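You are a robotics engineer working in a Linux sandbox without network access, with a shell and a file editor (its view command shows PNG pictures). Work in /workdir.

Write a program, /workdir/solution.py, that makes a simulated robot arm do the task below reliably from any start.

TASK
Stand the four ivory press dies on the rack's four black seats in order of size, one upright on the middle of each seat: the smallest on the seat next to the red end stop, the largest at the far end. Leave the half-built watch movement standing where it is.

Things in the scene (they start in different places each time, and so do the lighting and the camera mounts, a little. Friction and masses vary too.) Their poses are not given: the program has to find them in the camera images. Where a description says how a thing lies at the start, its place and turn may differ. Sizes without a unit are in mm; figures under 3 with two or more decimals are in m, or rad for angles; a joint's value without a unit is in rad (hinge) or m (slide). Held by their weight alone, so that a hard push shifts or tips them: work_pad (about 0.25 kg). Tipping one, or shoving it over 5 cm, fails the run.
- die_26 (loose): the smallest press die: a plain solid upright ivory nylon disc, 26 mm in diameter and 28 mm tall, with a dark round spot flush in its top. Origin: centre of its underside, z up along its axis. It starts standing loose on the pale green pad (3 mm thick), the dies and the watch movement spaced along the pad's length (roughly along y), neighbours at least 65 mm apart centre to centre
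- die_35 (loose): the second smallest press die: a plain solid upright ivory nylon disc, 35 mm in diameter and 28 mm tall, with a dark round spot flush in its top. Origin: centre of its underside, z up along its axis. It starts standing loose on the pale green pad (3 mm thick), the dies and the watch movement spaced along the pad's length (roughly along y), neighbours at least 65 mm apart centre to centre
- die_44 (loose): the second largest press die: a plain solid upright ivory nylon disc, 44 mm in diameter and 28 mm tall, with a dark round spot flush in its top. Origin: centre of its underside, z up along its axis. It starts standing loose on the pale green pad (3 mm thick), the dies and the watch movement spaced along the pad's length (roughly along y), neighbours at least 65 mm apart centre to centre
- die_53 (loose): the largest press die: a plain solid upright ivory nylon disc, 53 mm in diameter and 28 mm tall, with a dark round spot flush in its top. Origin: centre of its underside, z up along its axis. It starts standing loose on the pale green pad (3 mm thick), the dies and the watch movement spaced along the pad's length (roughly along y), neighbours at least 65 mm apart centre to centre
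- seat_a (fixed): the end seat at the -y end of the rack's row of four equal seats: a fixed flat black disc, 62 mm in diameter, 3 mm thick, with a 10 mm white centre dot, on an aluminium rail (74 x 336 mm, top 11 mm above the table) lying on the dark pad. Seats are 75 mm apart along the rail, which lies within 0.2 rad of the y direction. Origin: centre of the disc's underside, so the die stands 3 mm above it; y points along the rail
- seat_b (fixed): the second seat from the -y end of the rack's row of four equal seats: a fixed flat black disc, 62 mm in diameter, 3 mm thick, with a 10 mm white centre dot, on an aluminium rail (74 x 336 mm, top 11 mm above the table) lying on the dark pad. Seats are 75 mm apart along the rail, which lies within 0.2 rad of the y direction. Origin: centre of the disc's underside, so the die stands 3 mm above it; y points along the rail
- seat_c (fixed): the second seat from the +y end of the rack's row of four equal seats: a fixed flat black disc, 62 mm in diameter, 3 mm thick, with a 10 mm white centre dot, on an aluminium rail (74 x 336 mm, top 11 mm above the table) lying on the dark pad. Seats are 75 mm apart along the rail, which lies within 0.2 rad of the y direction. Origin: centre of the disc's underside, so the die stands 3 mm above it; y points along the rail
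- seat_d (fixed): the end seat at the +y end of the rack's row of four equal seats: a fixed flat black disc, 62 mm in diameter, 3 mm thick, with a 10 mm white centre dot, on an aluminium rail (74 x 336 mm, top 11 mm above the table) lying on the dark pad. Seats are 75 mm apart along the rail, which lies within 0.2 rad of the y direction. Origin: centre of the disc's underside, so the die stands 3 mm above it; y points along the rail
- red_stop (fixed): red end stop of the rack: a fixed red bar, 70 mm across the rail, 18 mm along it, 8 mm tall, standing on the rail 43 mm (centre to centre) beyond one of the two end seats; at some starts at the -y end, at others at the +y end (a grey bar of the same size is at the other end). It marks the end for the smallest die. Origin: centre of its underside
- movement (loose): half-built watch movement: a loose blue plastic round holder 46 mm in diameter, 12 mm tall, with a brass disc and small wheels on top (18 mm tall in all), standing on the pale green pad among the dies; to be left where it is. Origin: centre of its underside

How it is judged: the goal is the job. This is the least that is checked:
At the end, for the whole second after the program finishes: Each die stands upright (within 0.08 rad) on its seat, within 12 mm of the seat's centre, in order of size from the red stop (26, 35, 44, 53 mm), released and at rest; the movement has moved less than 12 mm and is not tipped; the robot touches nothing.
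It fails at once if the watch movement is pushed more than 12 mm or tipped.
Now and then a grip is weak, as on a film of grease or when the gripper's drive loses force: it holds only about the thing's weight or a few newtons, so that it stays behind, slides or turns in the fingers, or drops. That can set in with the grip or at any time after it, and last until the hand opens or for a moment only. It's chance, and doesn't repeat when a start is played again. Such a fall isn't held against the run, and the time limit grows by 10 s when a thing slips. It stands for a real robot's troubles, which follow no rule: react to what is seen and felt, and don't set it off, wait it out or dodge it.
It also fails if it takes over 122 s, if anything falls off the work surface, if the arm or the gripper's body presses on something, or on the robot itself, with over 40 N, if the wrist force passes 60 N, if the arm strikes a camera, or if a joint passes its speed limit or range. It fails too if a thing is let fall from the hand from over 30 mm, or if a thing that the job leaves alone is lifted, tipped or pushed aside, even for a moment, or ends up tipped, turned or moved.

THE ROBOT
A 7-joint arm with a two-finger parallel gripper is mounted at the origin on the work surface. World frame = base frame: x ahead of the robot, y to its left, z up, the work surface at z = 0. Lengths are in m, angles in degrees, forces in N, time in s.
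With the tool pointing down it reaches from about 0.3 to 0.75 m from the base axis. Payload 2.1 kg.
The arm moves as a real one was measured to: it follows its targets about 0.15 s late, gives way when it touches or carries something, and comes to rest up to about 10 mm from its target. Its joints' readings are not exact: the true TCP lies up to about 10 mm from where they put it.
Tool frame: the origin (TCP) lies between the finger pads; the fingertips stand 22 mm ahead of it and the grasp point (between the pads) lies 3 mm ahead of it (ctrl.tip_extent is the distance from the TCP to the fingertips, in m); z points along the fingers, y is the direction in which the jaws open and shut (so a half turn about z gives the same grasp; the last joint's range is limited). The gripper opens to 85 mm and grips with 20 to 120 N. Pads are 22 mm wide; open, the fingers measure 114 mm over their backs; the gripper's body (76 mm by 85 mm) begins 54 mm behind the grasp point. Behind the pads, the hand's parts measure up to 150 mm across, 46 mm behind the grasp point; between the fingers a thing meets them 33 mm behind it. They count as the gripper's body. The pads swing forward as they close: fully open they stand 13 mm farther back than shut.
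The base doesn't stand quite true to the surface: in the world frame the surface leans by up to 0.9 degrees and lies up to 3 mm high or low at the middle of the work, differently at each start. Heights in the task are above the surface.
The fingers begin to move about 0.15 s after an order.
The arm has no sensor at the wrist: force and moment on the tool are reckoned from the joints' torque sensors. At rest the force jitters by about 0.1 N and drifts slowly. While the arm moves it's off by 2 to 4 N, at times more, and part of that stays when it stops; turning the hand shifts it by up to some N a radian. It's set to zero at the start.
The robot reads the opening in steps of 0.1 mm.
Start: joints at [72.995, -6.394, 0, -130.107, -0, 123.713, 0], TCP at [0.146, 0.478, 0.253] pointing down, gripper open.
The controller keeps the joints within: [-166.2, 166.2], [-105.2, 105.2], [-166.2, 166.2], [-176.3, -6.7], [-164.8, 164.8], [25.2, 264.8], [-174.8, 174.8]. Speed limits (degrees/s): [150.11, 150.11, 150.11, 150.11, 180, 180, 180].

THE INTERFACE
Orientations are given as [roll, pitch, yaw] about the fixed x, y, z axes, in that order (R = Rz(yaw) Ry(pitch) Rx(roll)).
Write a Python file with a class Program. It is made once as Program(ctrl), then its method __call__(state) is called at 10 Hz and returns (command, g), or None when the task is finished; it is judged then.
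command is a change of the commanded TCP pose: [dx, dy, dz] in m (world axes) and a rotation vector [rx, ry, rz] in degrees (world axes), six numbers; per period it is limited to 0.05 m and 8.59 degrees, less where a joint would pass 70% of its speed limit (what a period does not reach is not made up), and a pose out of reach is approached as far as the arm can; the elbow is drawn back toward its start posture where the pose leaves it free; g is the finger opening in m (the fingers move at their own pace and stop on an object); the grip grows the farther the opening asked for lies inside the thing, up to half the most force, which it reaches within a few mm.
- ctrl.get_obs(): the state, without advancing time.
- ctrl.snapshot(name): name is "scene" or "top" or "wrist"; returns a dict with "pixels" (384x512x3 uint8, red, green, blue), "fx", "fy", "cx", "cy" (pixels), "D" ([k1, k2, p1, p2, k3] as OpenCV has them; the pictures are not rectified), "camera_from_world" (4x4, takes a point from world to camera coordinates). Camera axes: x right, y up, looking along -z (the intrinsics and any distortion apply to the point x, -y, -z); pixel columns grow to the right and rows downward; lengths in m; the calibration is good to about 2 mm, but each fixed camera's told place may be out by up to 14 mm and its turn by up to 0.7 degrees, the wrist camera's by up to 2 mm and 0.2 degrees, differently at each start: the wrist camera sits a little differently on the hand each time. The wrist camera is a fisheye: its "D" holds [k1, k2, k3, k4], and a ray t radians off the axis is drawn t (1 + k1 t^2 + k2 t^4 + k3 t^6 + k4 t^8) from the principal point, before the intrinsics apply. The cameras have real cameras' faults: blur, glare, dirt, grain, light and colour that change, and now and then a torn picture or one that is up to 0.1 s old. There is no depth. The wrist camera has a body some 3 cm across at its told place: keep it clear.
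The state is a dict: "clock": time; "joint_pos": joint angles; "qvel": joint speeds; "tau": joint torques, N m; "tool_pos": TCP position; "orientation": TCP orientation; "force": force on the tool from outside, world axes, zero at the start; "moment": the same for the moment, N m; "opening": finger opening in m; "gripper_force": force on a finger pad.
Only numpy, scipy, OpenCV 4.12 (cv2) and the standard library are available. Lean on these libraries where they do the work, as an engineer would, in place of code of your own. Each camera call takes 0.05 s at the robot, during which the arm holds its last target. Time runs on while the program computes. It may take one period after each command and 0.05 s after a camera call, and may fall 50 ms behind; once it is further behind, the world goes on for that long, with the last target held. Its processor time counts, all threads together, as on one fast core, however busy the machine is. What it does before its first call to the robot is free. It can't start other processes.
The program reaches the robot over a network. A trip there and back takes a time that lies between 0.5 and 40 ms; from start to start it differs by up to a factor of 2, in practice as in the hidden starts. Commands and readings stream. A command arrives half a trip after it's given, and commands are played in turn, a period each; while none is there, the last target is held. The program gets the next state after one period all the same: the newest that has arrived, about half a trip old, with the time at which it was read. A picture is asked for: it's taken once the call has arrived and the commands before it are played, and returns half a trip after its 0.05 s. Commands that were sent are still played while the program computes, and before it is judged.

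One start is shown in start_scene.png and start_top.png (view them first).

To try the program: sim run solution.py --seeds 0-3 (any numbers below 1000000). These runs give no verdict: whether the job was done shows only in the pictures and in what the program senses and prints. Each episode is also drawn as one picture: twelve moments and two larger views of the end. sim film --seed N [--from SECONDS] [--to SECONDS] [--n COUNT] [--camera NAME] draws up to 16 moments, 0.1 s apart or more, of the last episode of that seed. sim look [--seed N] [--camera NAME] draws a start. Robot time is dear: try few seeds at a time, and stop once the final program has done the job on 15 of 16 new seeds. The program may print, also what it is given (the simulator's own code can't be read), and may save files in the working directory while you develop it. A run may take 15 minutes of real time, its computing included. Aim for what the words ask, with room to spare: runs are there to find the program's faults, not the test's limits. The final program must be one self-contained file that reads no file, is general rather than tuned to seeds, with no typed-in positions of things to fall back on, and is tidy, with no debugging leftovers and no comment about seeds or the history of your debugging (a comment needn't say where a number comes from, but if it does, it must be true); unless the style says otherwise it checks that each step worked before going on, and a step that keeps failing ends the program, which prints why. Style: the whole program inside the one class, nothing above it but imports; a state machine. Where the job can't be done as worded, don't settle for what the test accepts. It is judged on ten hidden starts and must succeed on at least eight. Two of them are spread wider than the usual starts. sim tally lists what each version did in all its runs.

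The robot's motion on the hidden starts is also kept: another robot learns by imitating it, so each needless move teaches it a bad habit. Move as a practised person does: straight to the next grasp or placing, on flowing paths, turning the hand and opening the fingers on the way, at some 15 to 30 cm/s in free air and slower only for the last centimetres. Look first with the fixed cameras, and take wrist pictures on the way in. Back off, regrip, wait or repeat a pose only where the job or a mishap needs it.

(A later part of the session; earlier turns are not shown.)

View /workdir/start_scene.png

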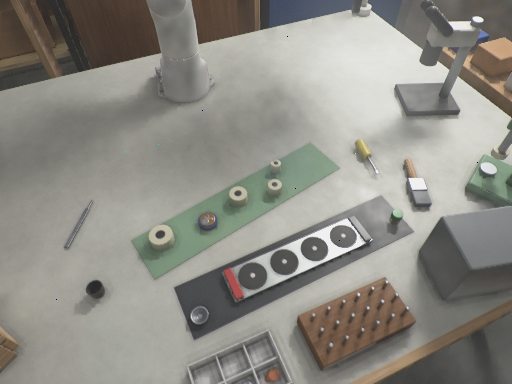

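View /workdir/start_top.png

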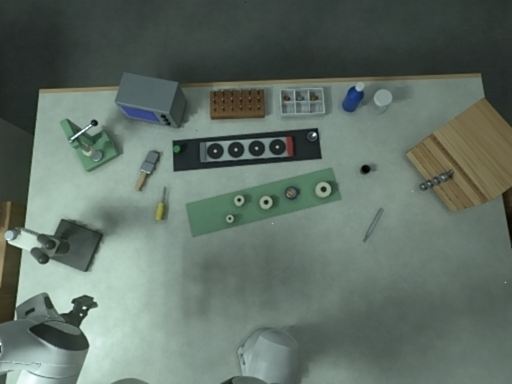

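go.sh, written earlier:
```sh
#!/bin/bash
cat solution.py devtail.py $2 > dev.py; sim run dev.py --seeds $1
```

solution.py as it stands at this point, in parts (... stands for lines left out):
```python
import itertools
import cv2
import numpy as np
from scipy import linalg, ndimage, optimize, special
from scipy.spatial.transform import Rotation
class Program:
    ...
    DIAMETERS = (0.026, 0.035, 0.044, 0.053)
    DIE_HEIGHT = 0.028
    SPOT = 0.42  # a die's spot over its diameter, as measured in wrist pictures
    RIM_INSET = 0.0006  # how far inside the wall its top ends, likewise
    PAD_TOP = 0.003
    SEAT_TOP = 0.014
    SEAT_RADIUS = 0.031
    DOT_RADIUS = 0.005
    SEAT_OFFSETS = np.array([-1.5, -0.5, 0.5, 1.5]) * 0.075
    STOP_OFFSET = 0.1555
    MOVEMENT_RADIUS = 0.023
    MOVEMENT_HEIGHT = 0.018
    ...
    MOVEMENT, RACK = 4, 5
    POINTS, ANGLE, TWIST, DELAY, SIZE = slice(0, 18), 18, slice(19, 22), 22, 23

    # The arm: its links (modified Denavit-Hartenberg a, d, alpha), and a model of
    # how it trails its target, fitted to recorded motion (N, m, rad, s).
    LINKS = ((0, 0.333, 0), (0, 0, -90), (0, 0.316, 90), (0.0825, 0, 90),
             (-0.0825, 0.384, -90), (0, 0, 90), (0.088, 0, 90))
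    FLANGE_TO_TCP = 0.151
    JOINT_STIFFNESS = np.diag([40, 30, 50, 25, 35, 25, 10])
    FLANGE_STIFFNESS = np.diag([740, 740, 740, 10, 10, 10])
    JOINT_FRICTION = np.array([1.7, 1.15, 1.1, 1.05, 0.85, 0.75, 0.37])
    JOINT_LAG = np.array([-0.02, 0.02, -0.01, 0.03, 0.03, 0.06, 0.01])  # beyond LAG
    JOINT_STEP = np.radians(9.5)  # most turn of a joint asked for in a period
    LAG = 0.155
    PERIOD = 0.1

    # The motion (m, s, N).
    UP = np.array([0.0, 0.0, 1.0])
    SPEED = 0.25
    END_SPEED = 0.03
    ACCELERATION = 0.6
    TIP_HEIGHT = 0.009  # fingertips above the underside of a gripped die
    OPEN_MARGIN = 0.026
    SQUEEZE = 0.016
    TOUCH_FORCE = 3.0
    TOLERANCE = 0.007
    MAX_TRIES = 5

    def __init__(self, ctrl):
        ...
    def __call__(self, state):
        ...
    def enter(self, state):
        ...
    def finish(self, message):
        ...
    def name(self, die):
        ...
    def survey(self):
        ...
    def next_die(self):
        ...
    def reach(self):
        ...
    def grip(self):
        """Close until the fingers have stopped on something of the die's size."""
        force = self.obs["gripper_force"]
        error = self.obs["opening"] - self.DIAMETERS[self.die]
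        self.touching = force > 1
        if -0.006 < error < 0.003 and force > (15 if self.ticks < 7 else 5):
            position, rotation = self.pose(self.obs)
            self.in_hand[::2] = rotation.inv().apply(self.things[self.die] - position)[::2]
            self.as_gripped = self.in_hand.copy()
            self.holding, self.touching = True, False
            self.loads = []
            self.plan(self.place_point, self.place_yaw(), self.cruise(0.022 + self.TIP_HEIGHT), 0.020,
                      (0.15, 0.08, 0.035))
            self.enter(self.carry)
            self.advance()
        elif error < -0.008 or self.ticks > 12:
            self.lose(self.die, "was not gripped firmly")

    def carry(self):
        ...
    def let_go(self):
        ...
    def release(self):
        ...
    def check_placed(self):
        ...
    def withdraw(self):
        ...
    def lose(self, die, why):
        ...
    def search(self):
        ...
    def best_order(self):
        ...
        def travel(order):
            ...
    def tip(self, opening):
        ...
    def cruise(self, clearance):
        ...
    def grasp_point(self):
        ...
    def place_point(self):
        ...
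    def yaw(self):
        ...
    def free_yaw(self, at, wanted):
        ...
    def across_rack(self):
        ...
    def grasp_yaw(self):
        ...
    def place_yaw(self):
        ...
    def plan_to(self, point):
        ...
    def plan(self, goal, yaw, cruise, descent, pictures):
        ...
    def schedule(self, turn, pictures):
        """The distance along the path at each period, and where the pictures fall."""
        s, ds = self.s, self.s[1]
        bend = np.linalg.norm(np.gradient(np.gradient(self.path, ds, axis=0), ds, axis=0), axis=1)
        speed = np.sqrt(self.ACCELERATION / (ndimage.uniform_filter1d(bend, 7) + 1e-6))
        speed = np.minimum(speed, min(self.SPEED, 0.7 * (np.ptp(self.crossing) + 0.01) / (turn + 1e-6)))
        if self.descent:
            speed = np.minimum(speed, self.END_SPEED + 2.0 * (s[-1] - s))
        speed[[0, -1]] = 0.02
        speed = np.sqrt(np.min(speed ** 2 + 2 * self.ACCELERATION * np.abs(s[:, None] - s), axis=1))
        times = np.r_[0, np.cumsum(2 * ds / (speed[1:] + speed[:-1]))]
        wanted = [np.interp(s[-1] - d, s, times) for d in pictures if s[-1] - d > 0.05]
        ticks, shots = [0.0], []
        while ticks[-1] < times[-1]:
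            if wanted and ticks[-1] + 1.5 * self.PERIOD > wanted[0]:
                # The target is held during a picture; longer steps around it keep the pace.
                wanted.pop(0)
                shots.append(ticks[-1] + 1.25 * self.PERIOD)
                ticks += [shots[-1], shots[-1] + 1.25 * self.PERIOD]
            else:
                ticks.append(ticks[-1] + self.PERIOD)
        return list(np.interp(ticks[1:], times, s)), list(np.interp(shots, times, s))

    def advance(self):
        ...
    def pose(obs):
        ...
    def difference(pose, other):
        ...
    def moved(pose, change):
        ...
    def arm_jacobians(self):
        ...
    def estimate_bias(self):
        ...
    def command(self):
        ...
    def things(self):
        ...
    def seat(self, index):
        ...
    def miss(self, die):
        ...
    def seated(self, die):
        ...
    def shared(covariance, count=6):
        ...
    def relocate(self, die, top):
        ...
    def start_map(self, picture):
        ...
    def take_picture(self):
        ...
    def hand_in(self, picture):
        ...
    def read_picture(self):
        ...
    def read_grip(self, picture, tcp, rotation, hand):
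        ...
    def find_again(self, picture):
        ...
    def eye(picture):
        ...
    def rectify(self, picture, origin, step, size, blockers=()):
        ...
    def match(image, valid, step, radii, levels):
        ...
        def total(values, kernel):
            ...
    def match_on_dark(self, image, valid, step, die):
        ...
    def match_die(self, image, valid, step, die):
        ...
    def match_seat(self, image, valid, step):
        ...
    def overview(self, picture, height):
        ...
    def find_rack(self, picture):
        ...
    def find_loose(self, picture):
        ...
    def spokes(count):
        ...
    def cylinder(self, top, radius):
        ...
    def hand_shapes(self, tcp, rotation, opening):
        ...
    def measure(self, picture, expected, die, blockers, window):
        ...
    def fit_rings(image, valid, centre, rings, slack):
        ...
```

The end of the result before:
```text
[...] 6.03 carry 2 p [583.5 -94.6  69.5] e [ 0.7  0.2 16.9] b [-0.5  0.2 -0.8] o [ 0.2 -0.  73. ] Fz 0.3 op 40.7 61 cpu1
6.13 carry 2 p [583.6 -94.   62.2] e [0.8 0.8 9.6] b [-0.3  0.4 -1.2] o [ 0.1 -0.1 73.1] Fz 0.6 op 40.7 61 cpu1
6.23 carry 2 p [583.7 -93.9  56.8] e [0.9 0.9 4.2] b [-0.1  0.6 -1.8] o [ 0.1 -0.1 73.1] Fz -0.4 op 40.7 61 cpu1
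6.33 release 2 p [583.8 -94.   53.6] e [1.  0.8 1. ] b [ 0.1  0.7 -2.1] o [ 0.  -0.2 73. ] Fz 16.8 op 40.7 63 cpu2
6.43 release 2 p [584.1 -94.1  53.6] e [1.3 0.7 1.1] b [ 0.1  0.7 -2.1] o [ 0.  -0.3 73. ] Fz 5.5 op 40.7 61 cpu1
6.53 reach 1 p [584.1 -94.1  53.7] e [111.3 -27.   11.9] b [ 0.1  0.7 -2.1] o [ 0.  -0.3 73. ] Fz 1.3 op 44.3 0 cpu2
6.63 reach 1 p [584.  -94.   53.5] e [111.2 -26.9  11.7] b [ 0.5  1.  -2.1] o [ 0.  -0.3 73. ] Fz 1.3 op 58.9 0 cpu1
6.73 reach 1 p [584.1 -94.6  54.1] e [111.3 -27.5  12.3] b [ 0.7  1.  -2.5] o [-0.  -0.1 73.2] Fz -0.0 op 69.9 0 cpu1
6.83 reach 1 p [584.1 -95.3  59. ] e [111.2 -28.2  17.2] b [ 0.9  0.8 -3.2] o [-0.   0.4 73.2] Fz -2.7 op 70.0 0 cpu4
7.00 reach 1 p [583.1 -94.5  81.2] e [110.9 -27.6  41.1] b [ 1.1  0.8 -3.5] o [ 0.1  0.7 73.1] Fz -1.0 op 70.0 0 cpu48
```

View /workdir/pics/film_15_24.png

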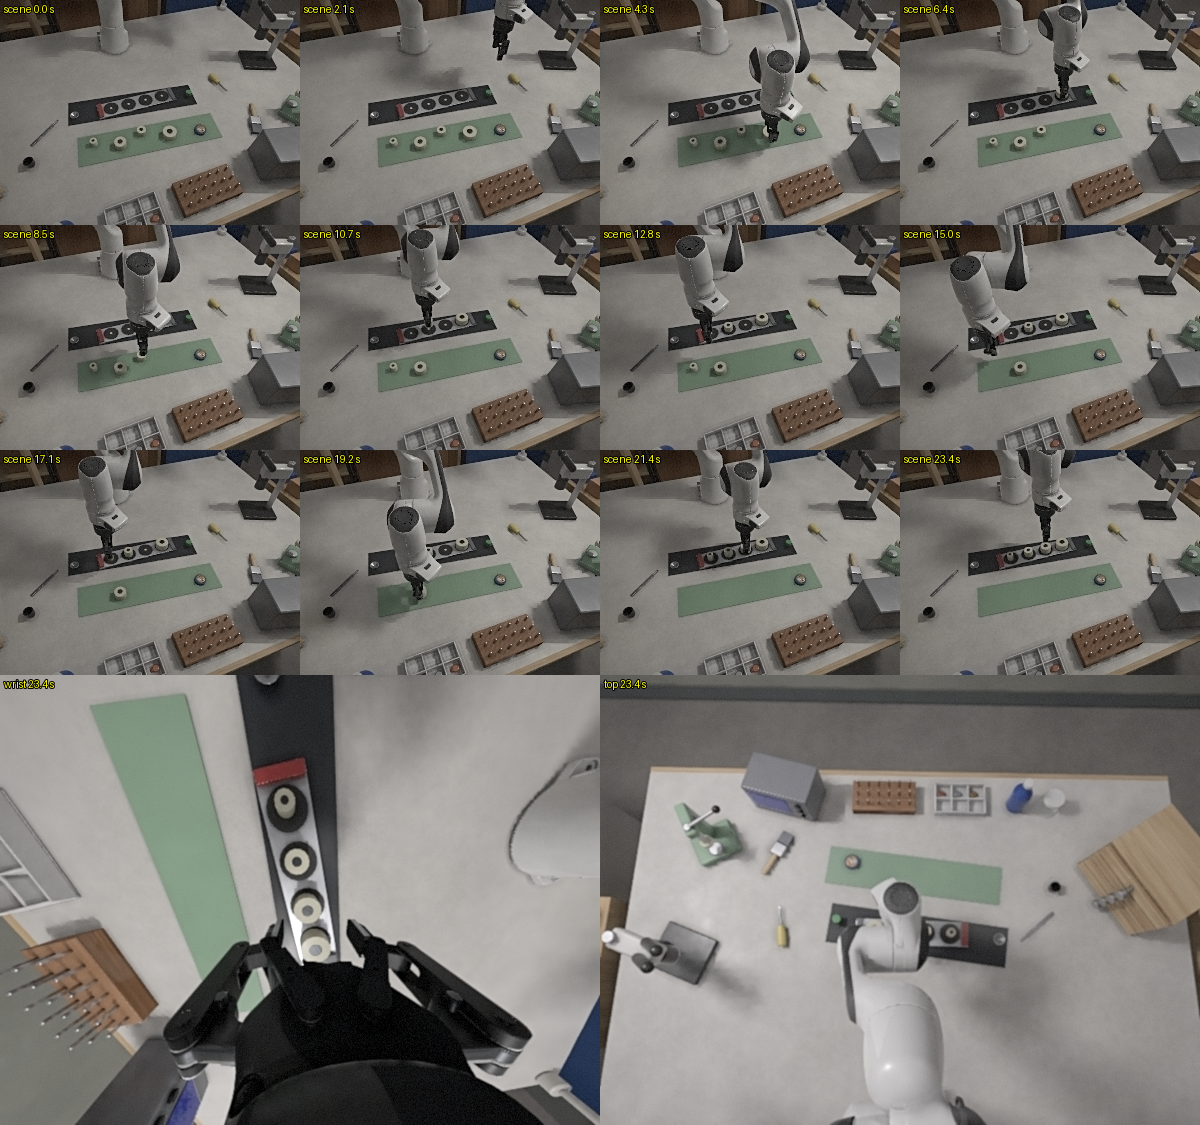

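```bash
cd /workdir; cat > rf.py <<'E'
import pickle,glob,sys,numpy as np
np.set_printoptions(precision=1,suppress=True,linewidth=220)
fs='17cb c7cf 8151 b6ae b56b 61dc fb7f c72e d500'.split()
def run(P,f):
    L=pickle.load(open(glob.glob('d/r%s*'%f)[0],'rb'));K=L['ticks'];S=L['snaps']
    class C:
        tip_extent=.022
        def get_obs(s): return s.o
        def snapshot(s,n): return S[0 if n=='top' else 1][1]
    c=C();c.o=S[1][2];p=P(c);p.survey();out=[];n=2
    for a,b in zip(K,K[1:]):
        if n<len(S) and S[n][2]['clock']<b['st']['clock']+1e-6:
            o=S[n][2];p.picture=dict(S[n][1],velocity=(o['tool_pos']-a['st']['tool_pos'])/(o['clock']-a['st']['clock']),opening=o['opening'],holding=S[n][3]=='carry');n+=1
            p.read_picture()
        p.obs=b['st'];pos,R=p.pose(p.obs)
        if a['state']=='grip' and b['state']=='carry':
            p.in_hand[::2]=R.inv().apply(p.things[p.die]-pos)[::2];p.as_gripped=p.in_hand.copy();p.unchecked=None;g=p.as_gripped.copy()
        if a['state']=='carry' and b['state']=='release':
            e=(pos+R.apply(p.in_hand)-p.seat(p.die)-[0,0,.028])*1e3;out.append(e[2]);p.goal=lambda:pos;p.let_go()
        if a['state']=='release' and b['state']!='release':
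            p.unchecked=p.die;p.todo.remove(p.die)
            if p.todo:
                p.todo.remove(b['die']);p.todo.insert(0,b['die']);p.next_die()
    return out
src=open('solution.py').read()
for v in sys.argv[1:]:
    s=src
    for ab in v.split(';;'):
        if ab: a,b=ab.split('=>');assert a in s,a;s=s.replace(a,b)
    ns={};exec(s,ns);E=np.array([run(ns['Program'],f) for f in fs]);print(v,'\n',E.ravel(),'mean %.1f sd %.2f'%(E.mean(),E.std()))
E
export OMP_NUM_THREADS=1
N='error, noise = found[0] - expected, found[1]=>error, noise = found[0] - expected, found[1] + 0.02**2*np.sum((point-tcp)**2)*np.eye(3)'
D='self.shared(0.005 ** 2 * np.eye(3)) + 0.004 ** 2=>self.shared(0.002 ** 2 * np.eye(3)) + 0.002 ** 2'
D2='self.shared(0.005 ** 2 * np.eye(3)) + 0.004 ** 2=>self.shared(0.002 ** 2 * np.eye(3)) + 0.004 ** 2'
python3 rf.py '' & python3 rf.py "$N" & python3 rf.py "$N;;$D" & python3 rf.py "$N;;$D2"; wait
sed -i 's#/.15)\*\*2))#/.4)**2))#' jm2.py; python3 jm2.py 6bfc e3a6 d500 0e19 fb7f 7640 c72e 17cb c7cf 8151 b6ae b56b 61dc
```

```text
 
 [ 1.6  0.  -0.5  1.7 -1.7 -2.1  4.7  0.9 -0.9  0.6  0.5 -0.3  1.   2.3  2.9  2.4  2.8  3.1  4.2  6.7 -0.   0.2  1.   5.8  0.2 -0.7 -0.7  0.6  1.1  0.7  2.1 -1.2 -1.7  1.4 -2.2 -0.8] mean 1.0 sd 2.08
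error, noise = found[0] - expected, found[1]=>error, noise = found[0] - expected, found[1] + 0.02**2*np.sum((point-tcp)**2)*np.eye(3);;self.shared(0.005 ** 2 * np.eye(3)) + 0.004 ** 2=>self.shared(0.002 ** 2 * np.eye(3)) + 0.002 ** 2 
 [ 1.6 -0.2 -1.9  1.2 -1.6 -1.9  1.6  0.5 -0.6  0.4 -0.3  0.2  2.7  3.1  3.6  2.8  2.3  2.8  3.1  5.7  0.  -0.3  0.8  5.3 -0.3 -0.5 -1.1  0.3  0.7  0.3  1.8 -1.3 -1.7  0.6 -3.  -0.7] mean 0.7 sd 1.97
error, noise = found[0] - expected, found[1]=>error, noise = found[0] - expected, found[1] + 0.02**2*np.sum((point-tcp)**2)*np.eye(3) 
 [ 1.4 -0.4 -1.4  1.4 -1.7 -2.   2.7  0.6 -0.8  0.6  0.2 -0.2  2.5  3.6  3.2  2.8  2.5  3.5  4.4  7.2  0.1 -0.1  0.8  6.1 -0.1 -0.6 -1.3  0.3  1.1  0.6  2.2 -1.3 -1.7  1.  -2.5 -1. ] mean 0.9 sd 2.22
error, noise = found[0] - expected, found[1]=>error, noise = found[0] - expected, found[1] + 0.02**2*np.sum((point-tcp)**2)*np.eye(3);;self.shared(0.005 ** 2 * np.eye(3)) + 0.004 ** 2=>self.shared(0.002 ** 2 * np.eye(3)) + 0.004 ** 2 
 [ 1.6 -0.3 -1.5  1.6 -1.6 -2.   2.3  0.8 -0.7  0.6  0.2  0.1  2.5  3.2  3.2  2.   2.4  3.   3.4  6.6  0.1 -0.2  0.9  5.7 -0.1 -0.8 -1.1  0.2  1.   0.4  1.9 -1.4 -1.8  0.7 -3.  -0.6] mean 0.8 sd 2.05
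 [  0.07   0.03   0.09   0.09   0.39   0.4    0.52  -0.02   0.07  -0.01   0.06   0.06   0.13   0.02 400.    15.  ] 
    [5.43 2.37 4.25 1.08 1.47 0.99] [2.62 1.62 2.96 0.9  0.8  0.7 ] [ 0.15 -1.06  0.6  -0.01 -0.14  0.11]
K [  1.54   1.45   1.11   1.15   0.83   0.49   0.28  -0.02   0.03  -0.02   0.03   0.02   0.08   0.01 789.47   7.32] 
    [5.43 2.37 4.25 1.08 1.47 0.99] [1.99 1.45 2.46 0.63 0.69 0.64] [-0.05 -0.75  1.55 -0.14 -0.31  0.23]
```

```bash
cd /workdir; python3 - <<'E'
s=open('solution.py').read()
def rep(a,b):
    global s
    assert a in s,a
    s=s.replace(a,b)
rep("error, noise = found[0] - expected, found[1]\n","error = found[0] - expected\n                noise = found[1] + 0.015 ** 2 * np.sum((point - tcp) ** 2) * np.eye(3)\n")
rep("self.shared(0.005 ** 2 * np.eye(3)) + 0.004 ** 2","self.shared(0.003 ** 2 * np.eye(3)) + 0.003 ** 2")
rep("[740, 740, 740, 10, 10, 10]","[790, 790, 790, 7, 7, 7]")
rep("[1.7, 1.15, 1.1, 1.05, 0.85, 0.75, 0.37]","[1.55, 1.4, 1.1, 1.15, 0.85, 0.5, 0.3]")
rep("[-0.02, 0.02, -0.01, 0.03, 0.03, 0.06, 0.01]","[-0.02, 0.03, -0.02, 0.03, 0.02, 0.08, 0.01]")
rep("self.cruise(0.022 + self.TIP_HEIGHT)","self.cruise(0.025 + self.TIP_HEIGHT)")
rep("            speed = np.minimum(speed, self.END_SPEED + 2.0 * (s[-1] - s))","            creep = 0.008 if self.holding else 0.0\n            speed = np.minimum(speed, self.END_SPEED + 2.2 * (s[-1] - creep - s).clip(0))")
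rep("TIP_HEIGHT = 0.009","TIP_HEIGHT = 0.008")
open('solution.py','w').write(s)
E
cat > fault.py <<'E'

def _fault(s, st, r):
    if not hasattr(s,'frng'):
        s.frng=np.random.default_rng(int(s.L['snaps'][0][1]['pixels'].sum())); s.fat=s.frng.uniform(.15,.95,4); s.fn=[0]*4
    if r is not None and s.state==s.carry and s.progress>s.fat[s.die] and s.fn[s.die]<2:
        s.fn[s.die]+=1
        if s.fn[s.die]==1: print('\n  INJECT t=%.1f die %d progress %.2f'%(st['clock'],s.die,s.progress))
        return r[0], s.DIAMETERS[s.die]+0.0005
    return r
Program.fault=_fault
E
./go.sh 30-32 fault.py
```

```text
seed 30: ran (21.86 s, 1.23 s of it while the program computed)
  peaks (forces smoothed over 0.04 s; joint_speed as a share of its limit): {'wrist_N': 7.27, 'joint_speed': 0.29}
  printed:
    
      INJECT t=4.4 die 1 progress 0.26
    t=4.9 The 35 mm die slipped from the fingers; looking for it.
       touch e [ 0.7  0.  -0.3] ih [ 1.5 -1.5  1.7] F 4.9 minG 59 t=11.4 die 1 miss [0.4 1.3 0.7] checks 1
    
      INJECT t=14.0 die 0 progress 0.24
    t=14.6 The 26 mm die slipped from the fingers; looking for it.
    Stopped: the 26 mm die is not found standing upright.
    LOG /workdir/d/rbe315e55.pkl twist [-0.86 -0.42  1.45] delay -0.001
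seed 31: ran (40.18 s, 2.56 s of it while the program computed)
  peaks (forces smoothed over 0.04 s; joint_speed as a share of its limit): {'wrist_N': 11.06, 'joint_speed': 0.39}
  printed:
    
      INJECT t=5.3 die 2 progress 0.28
    t=5.8 The 44 mm die slipped from the fingers; looking for it.
       touch e [ 0.8  0.3 -6.9] ih [ 0.6 -3.1  2. ] F 0.4 minG 13 t=11.9 die 2 miss [ 1.2 -0.2 -1.3] checks 1
    
      INJECT t=14.4 die 3 progress 0.19
    t=14.9 The 53 mm die slipped from the fingers; looking for it.
       touch e [ 1.4 -0.   1.2] ih [ 0.6 -3.3  0.1] F 3.5 minG 64 t=20.7 die 3 miss [ 1.4 -0.1 -0.2] checks 1
    
      INJECT t=24.3 die 1 progress 0.81
    t=24.9 The 35 mm die slipped from the fingers; looking for it.
    t=32.6 The 35 mm die is not where it was expected; looking for it.
    Stopped: the 35 mm die is not found standing upright.
    LOG /workdir/d/r0b5bd0b5.pkl twist [-0.9  -0.23  1.52] delay 0.003
seed 32: ran (13.2 s, 1.48 s of it while the program computed)
  peaks (forces smoothed over 0.04 s; joint_speed as a share of its limit): {'wrist_N': 6.51, 'joint_speed': 0.28}
  printed:
    
      INJECT t=5.7 die 1 progress 0.75
    t=6.3 The 35 mm die slipped from the fingers; looking for it.
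    Stopped: the 35 mm die is not found standing upright.
    LOG /workdir/d/r11f34b04.pkl twist [-0.58 -0.41  1.05] delay 0.003
seed 30 drawn, picture: /workdir/pics/film_18_30.png
seed 31 drawn, picture: /workdir/pics/film_18_31.png
seed 32 drawn, picture: /workdir/pics/film_18_32.png
3 run
```

```bash
cd /workdir; python3 - <<'E'
import pickle,glob,cv2,numpy as np
T=[]
for f,t0 in (('be31',14.5),('0b5b',24.8),('11f3',6.2)):
    L=pickle.load(open(glob.glob('d/r%s*'%f)[0],'rb'))
    S=[s for s in L['snaps'] if s[2]['clock']>t0 and s[3]=='search'];print([round(s[2]['clock'],1) for s in S])
    for s in (S[0],S[len(S)//2],S[-1]): T.append(s[1]['pixels'][...,::-1])
    T.append(L['scene']['pixels'][...,::-1])
cv2.imwrite('d/a.png',np.vstack([np.hstack(T[i:i+4]) for i in range(0,12,4)]))
E
sim film --seed 30 --from 14.0 --to 15.5 --n 16 --camera scene; sim tally
```

View /workdir/d/a.png

```text
[15.6, 15.9, 16.1, 17.3, 17.6, 17.8, 19.7, 20.0, 20.3]
[25.7, 26.0, 26.3, 27.5, 27.8, 28.1, 29.6, 30.0, 33.4, 33.6, 33.9, 35.1, 35.4, 35.7, 38.0, 38.3, 38.6]
[7.2, 7.5, 7.7, 8.9, 9.2, 9.5, 11.0, 11.3, 11.6]
picture: /workdir/pics/part_0_30.png
version 1, probe.py: 1 runs, on seeds 0; peak wrist force 1 N, highest fall 0 mm, largest shift of a thing to be left alone 0 mm
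version 2, dev.py: 1 runs, on seeds 0; peak wrist force 10 N, highest fall 0 mm, largest shift of a thing to be left alone 6 mm
version 3, dev.py: 2 runs, on seeds 7,11; peak wrist force 10 N, highest fall 0 mm, largest shift of a thing to be left alone 0 mm
version 4, dev.py: 1 runs, on seeds 11; peak wrist force 13 N, highest fall 0 mm, largest shift of a thing to be left alone 0 mm
version 5, dev.py: 4 runs, on seeds 1-4; peak wrist force 11 N, highest fall 0 mm, largest shift of a thing to be left alone 0 mm
version 6, dev.py: 6 runs, on seeds 20-25; peak wrist force 20 N, highest fall 0 mm, largest shift of a thing to be left alone 0 mm
version 7, dev.py: 3 runs, on seeds 30-32; peak wrist force 11 N, highest fall 44 mm, largest shift of a thing to be left alone 0 mm
The program as it stands hasn't run.
```

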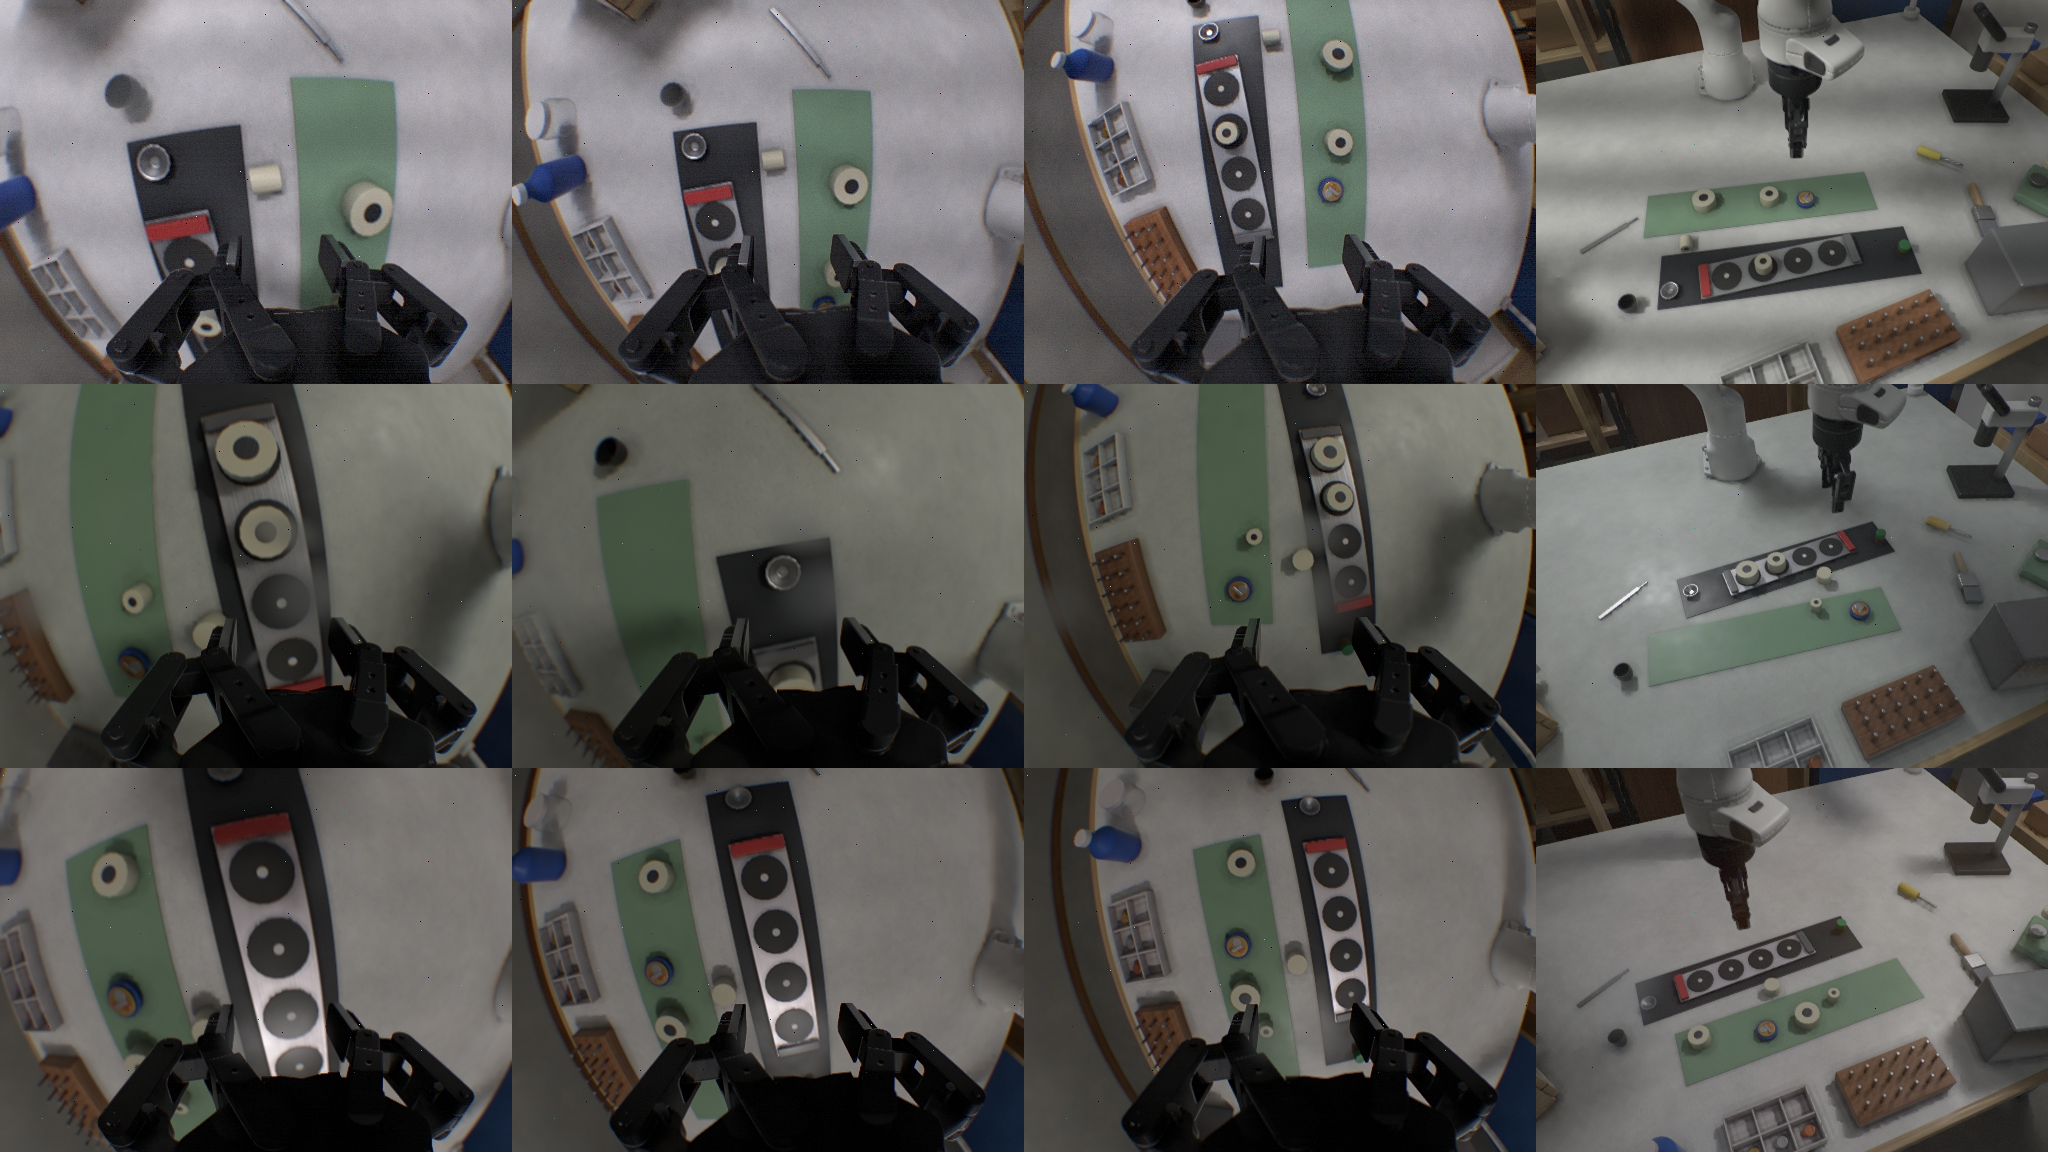

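```bash
cd /workdir; cat > iv.py <<'E'
import pickle,glob,cv2,numpy as np
def ivory(px):
    light=np.log(cv2.GaussianBlur(px.astype(np.float32),(0,0),1.2)+4)
    sample=light[:240:4,::4].reshape(-1,3);b=sample.sum(1)
    r,g,bl=cv2.split(light-np.median(sample[b>=np.median(b)],0))
    y=(r+g)/2-bl
    return y,g-r,np.clip((y-.05)/.06,0,1)*(y<.45)*(abs(g-r)<.08)*(g>-1.2)
T=[]
for f,i in (('be31',-8),('0b5b',-1),('11f3',-5),('1f1c',11),('6bfc',11),('d500',9),('0e19',17),('b56b',12)):
    L=pickle.load(open(glob.glob('d/r%s*'%f)[0],'rb'));px=L['snaps'][i][1]['pixels'];y,g,m=ivory(px)
    T+=[px[...,::-1],np.dstack([np.clip(y*600,0,255),m*255,m*255]).astype(np.uint8)]
cv2.imwrite('d/a.png',np.vstack([np.hstack(T[i:i+4]) for i in range(0,16,4)]))
E
python3 iv.py
```

View /workdir/d/a.png

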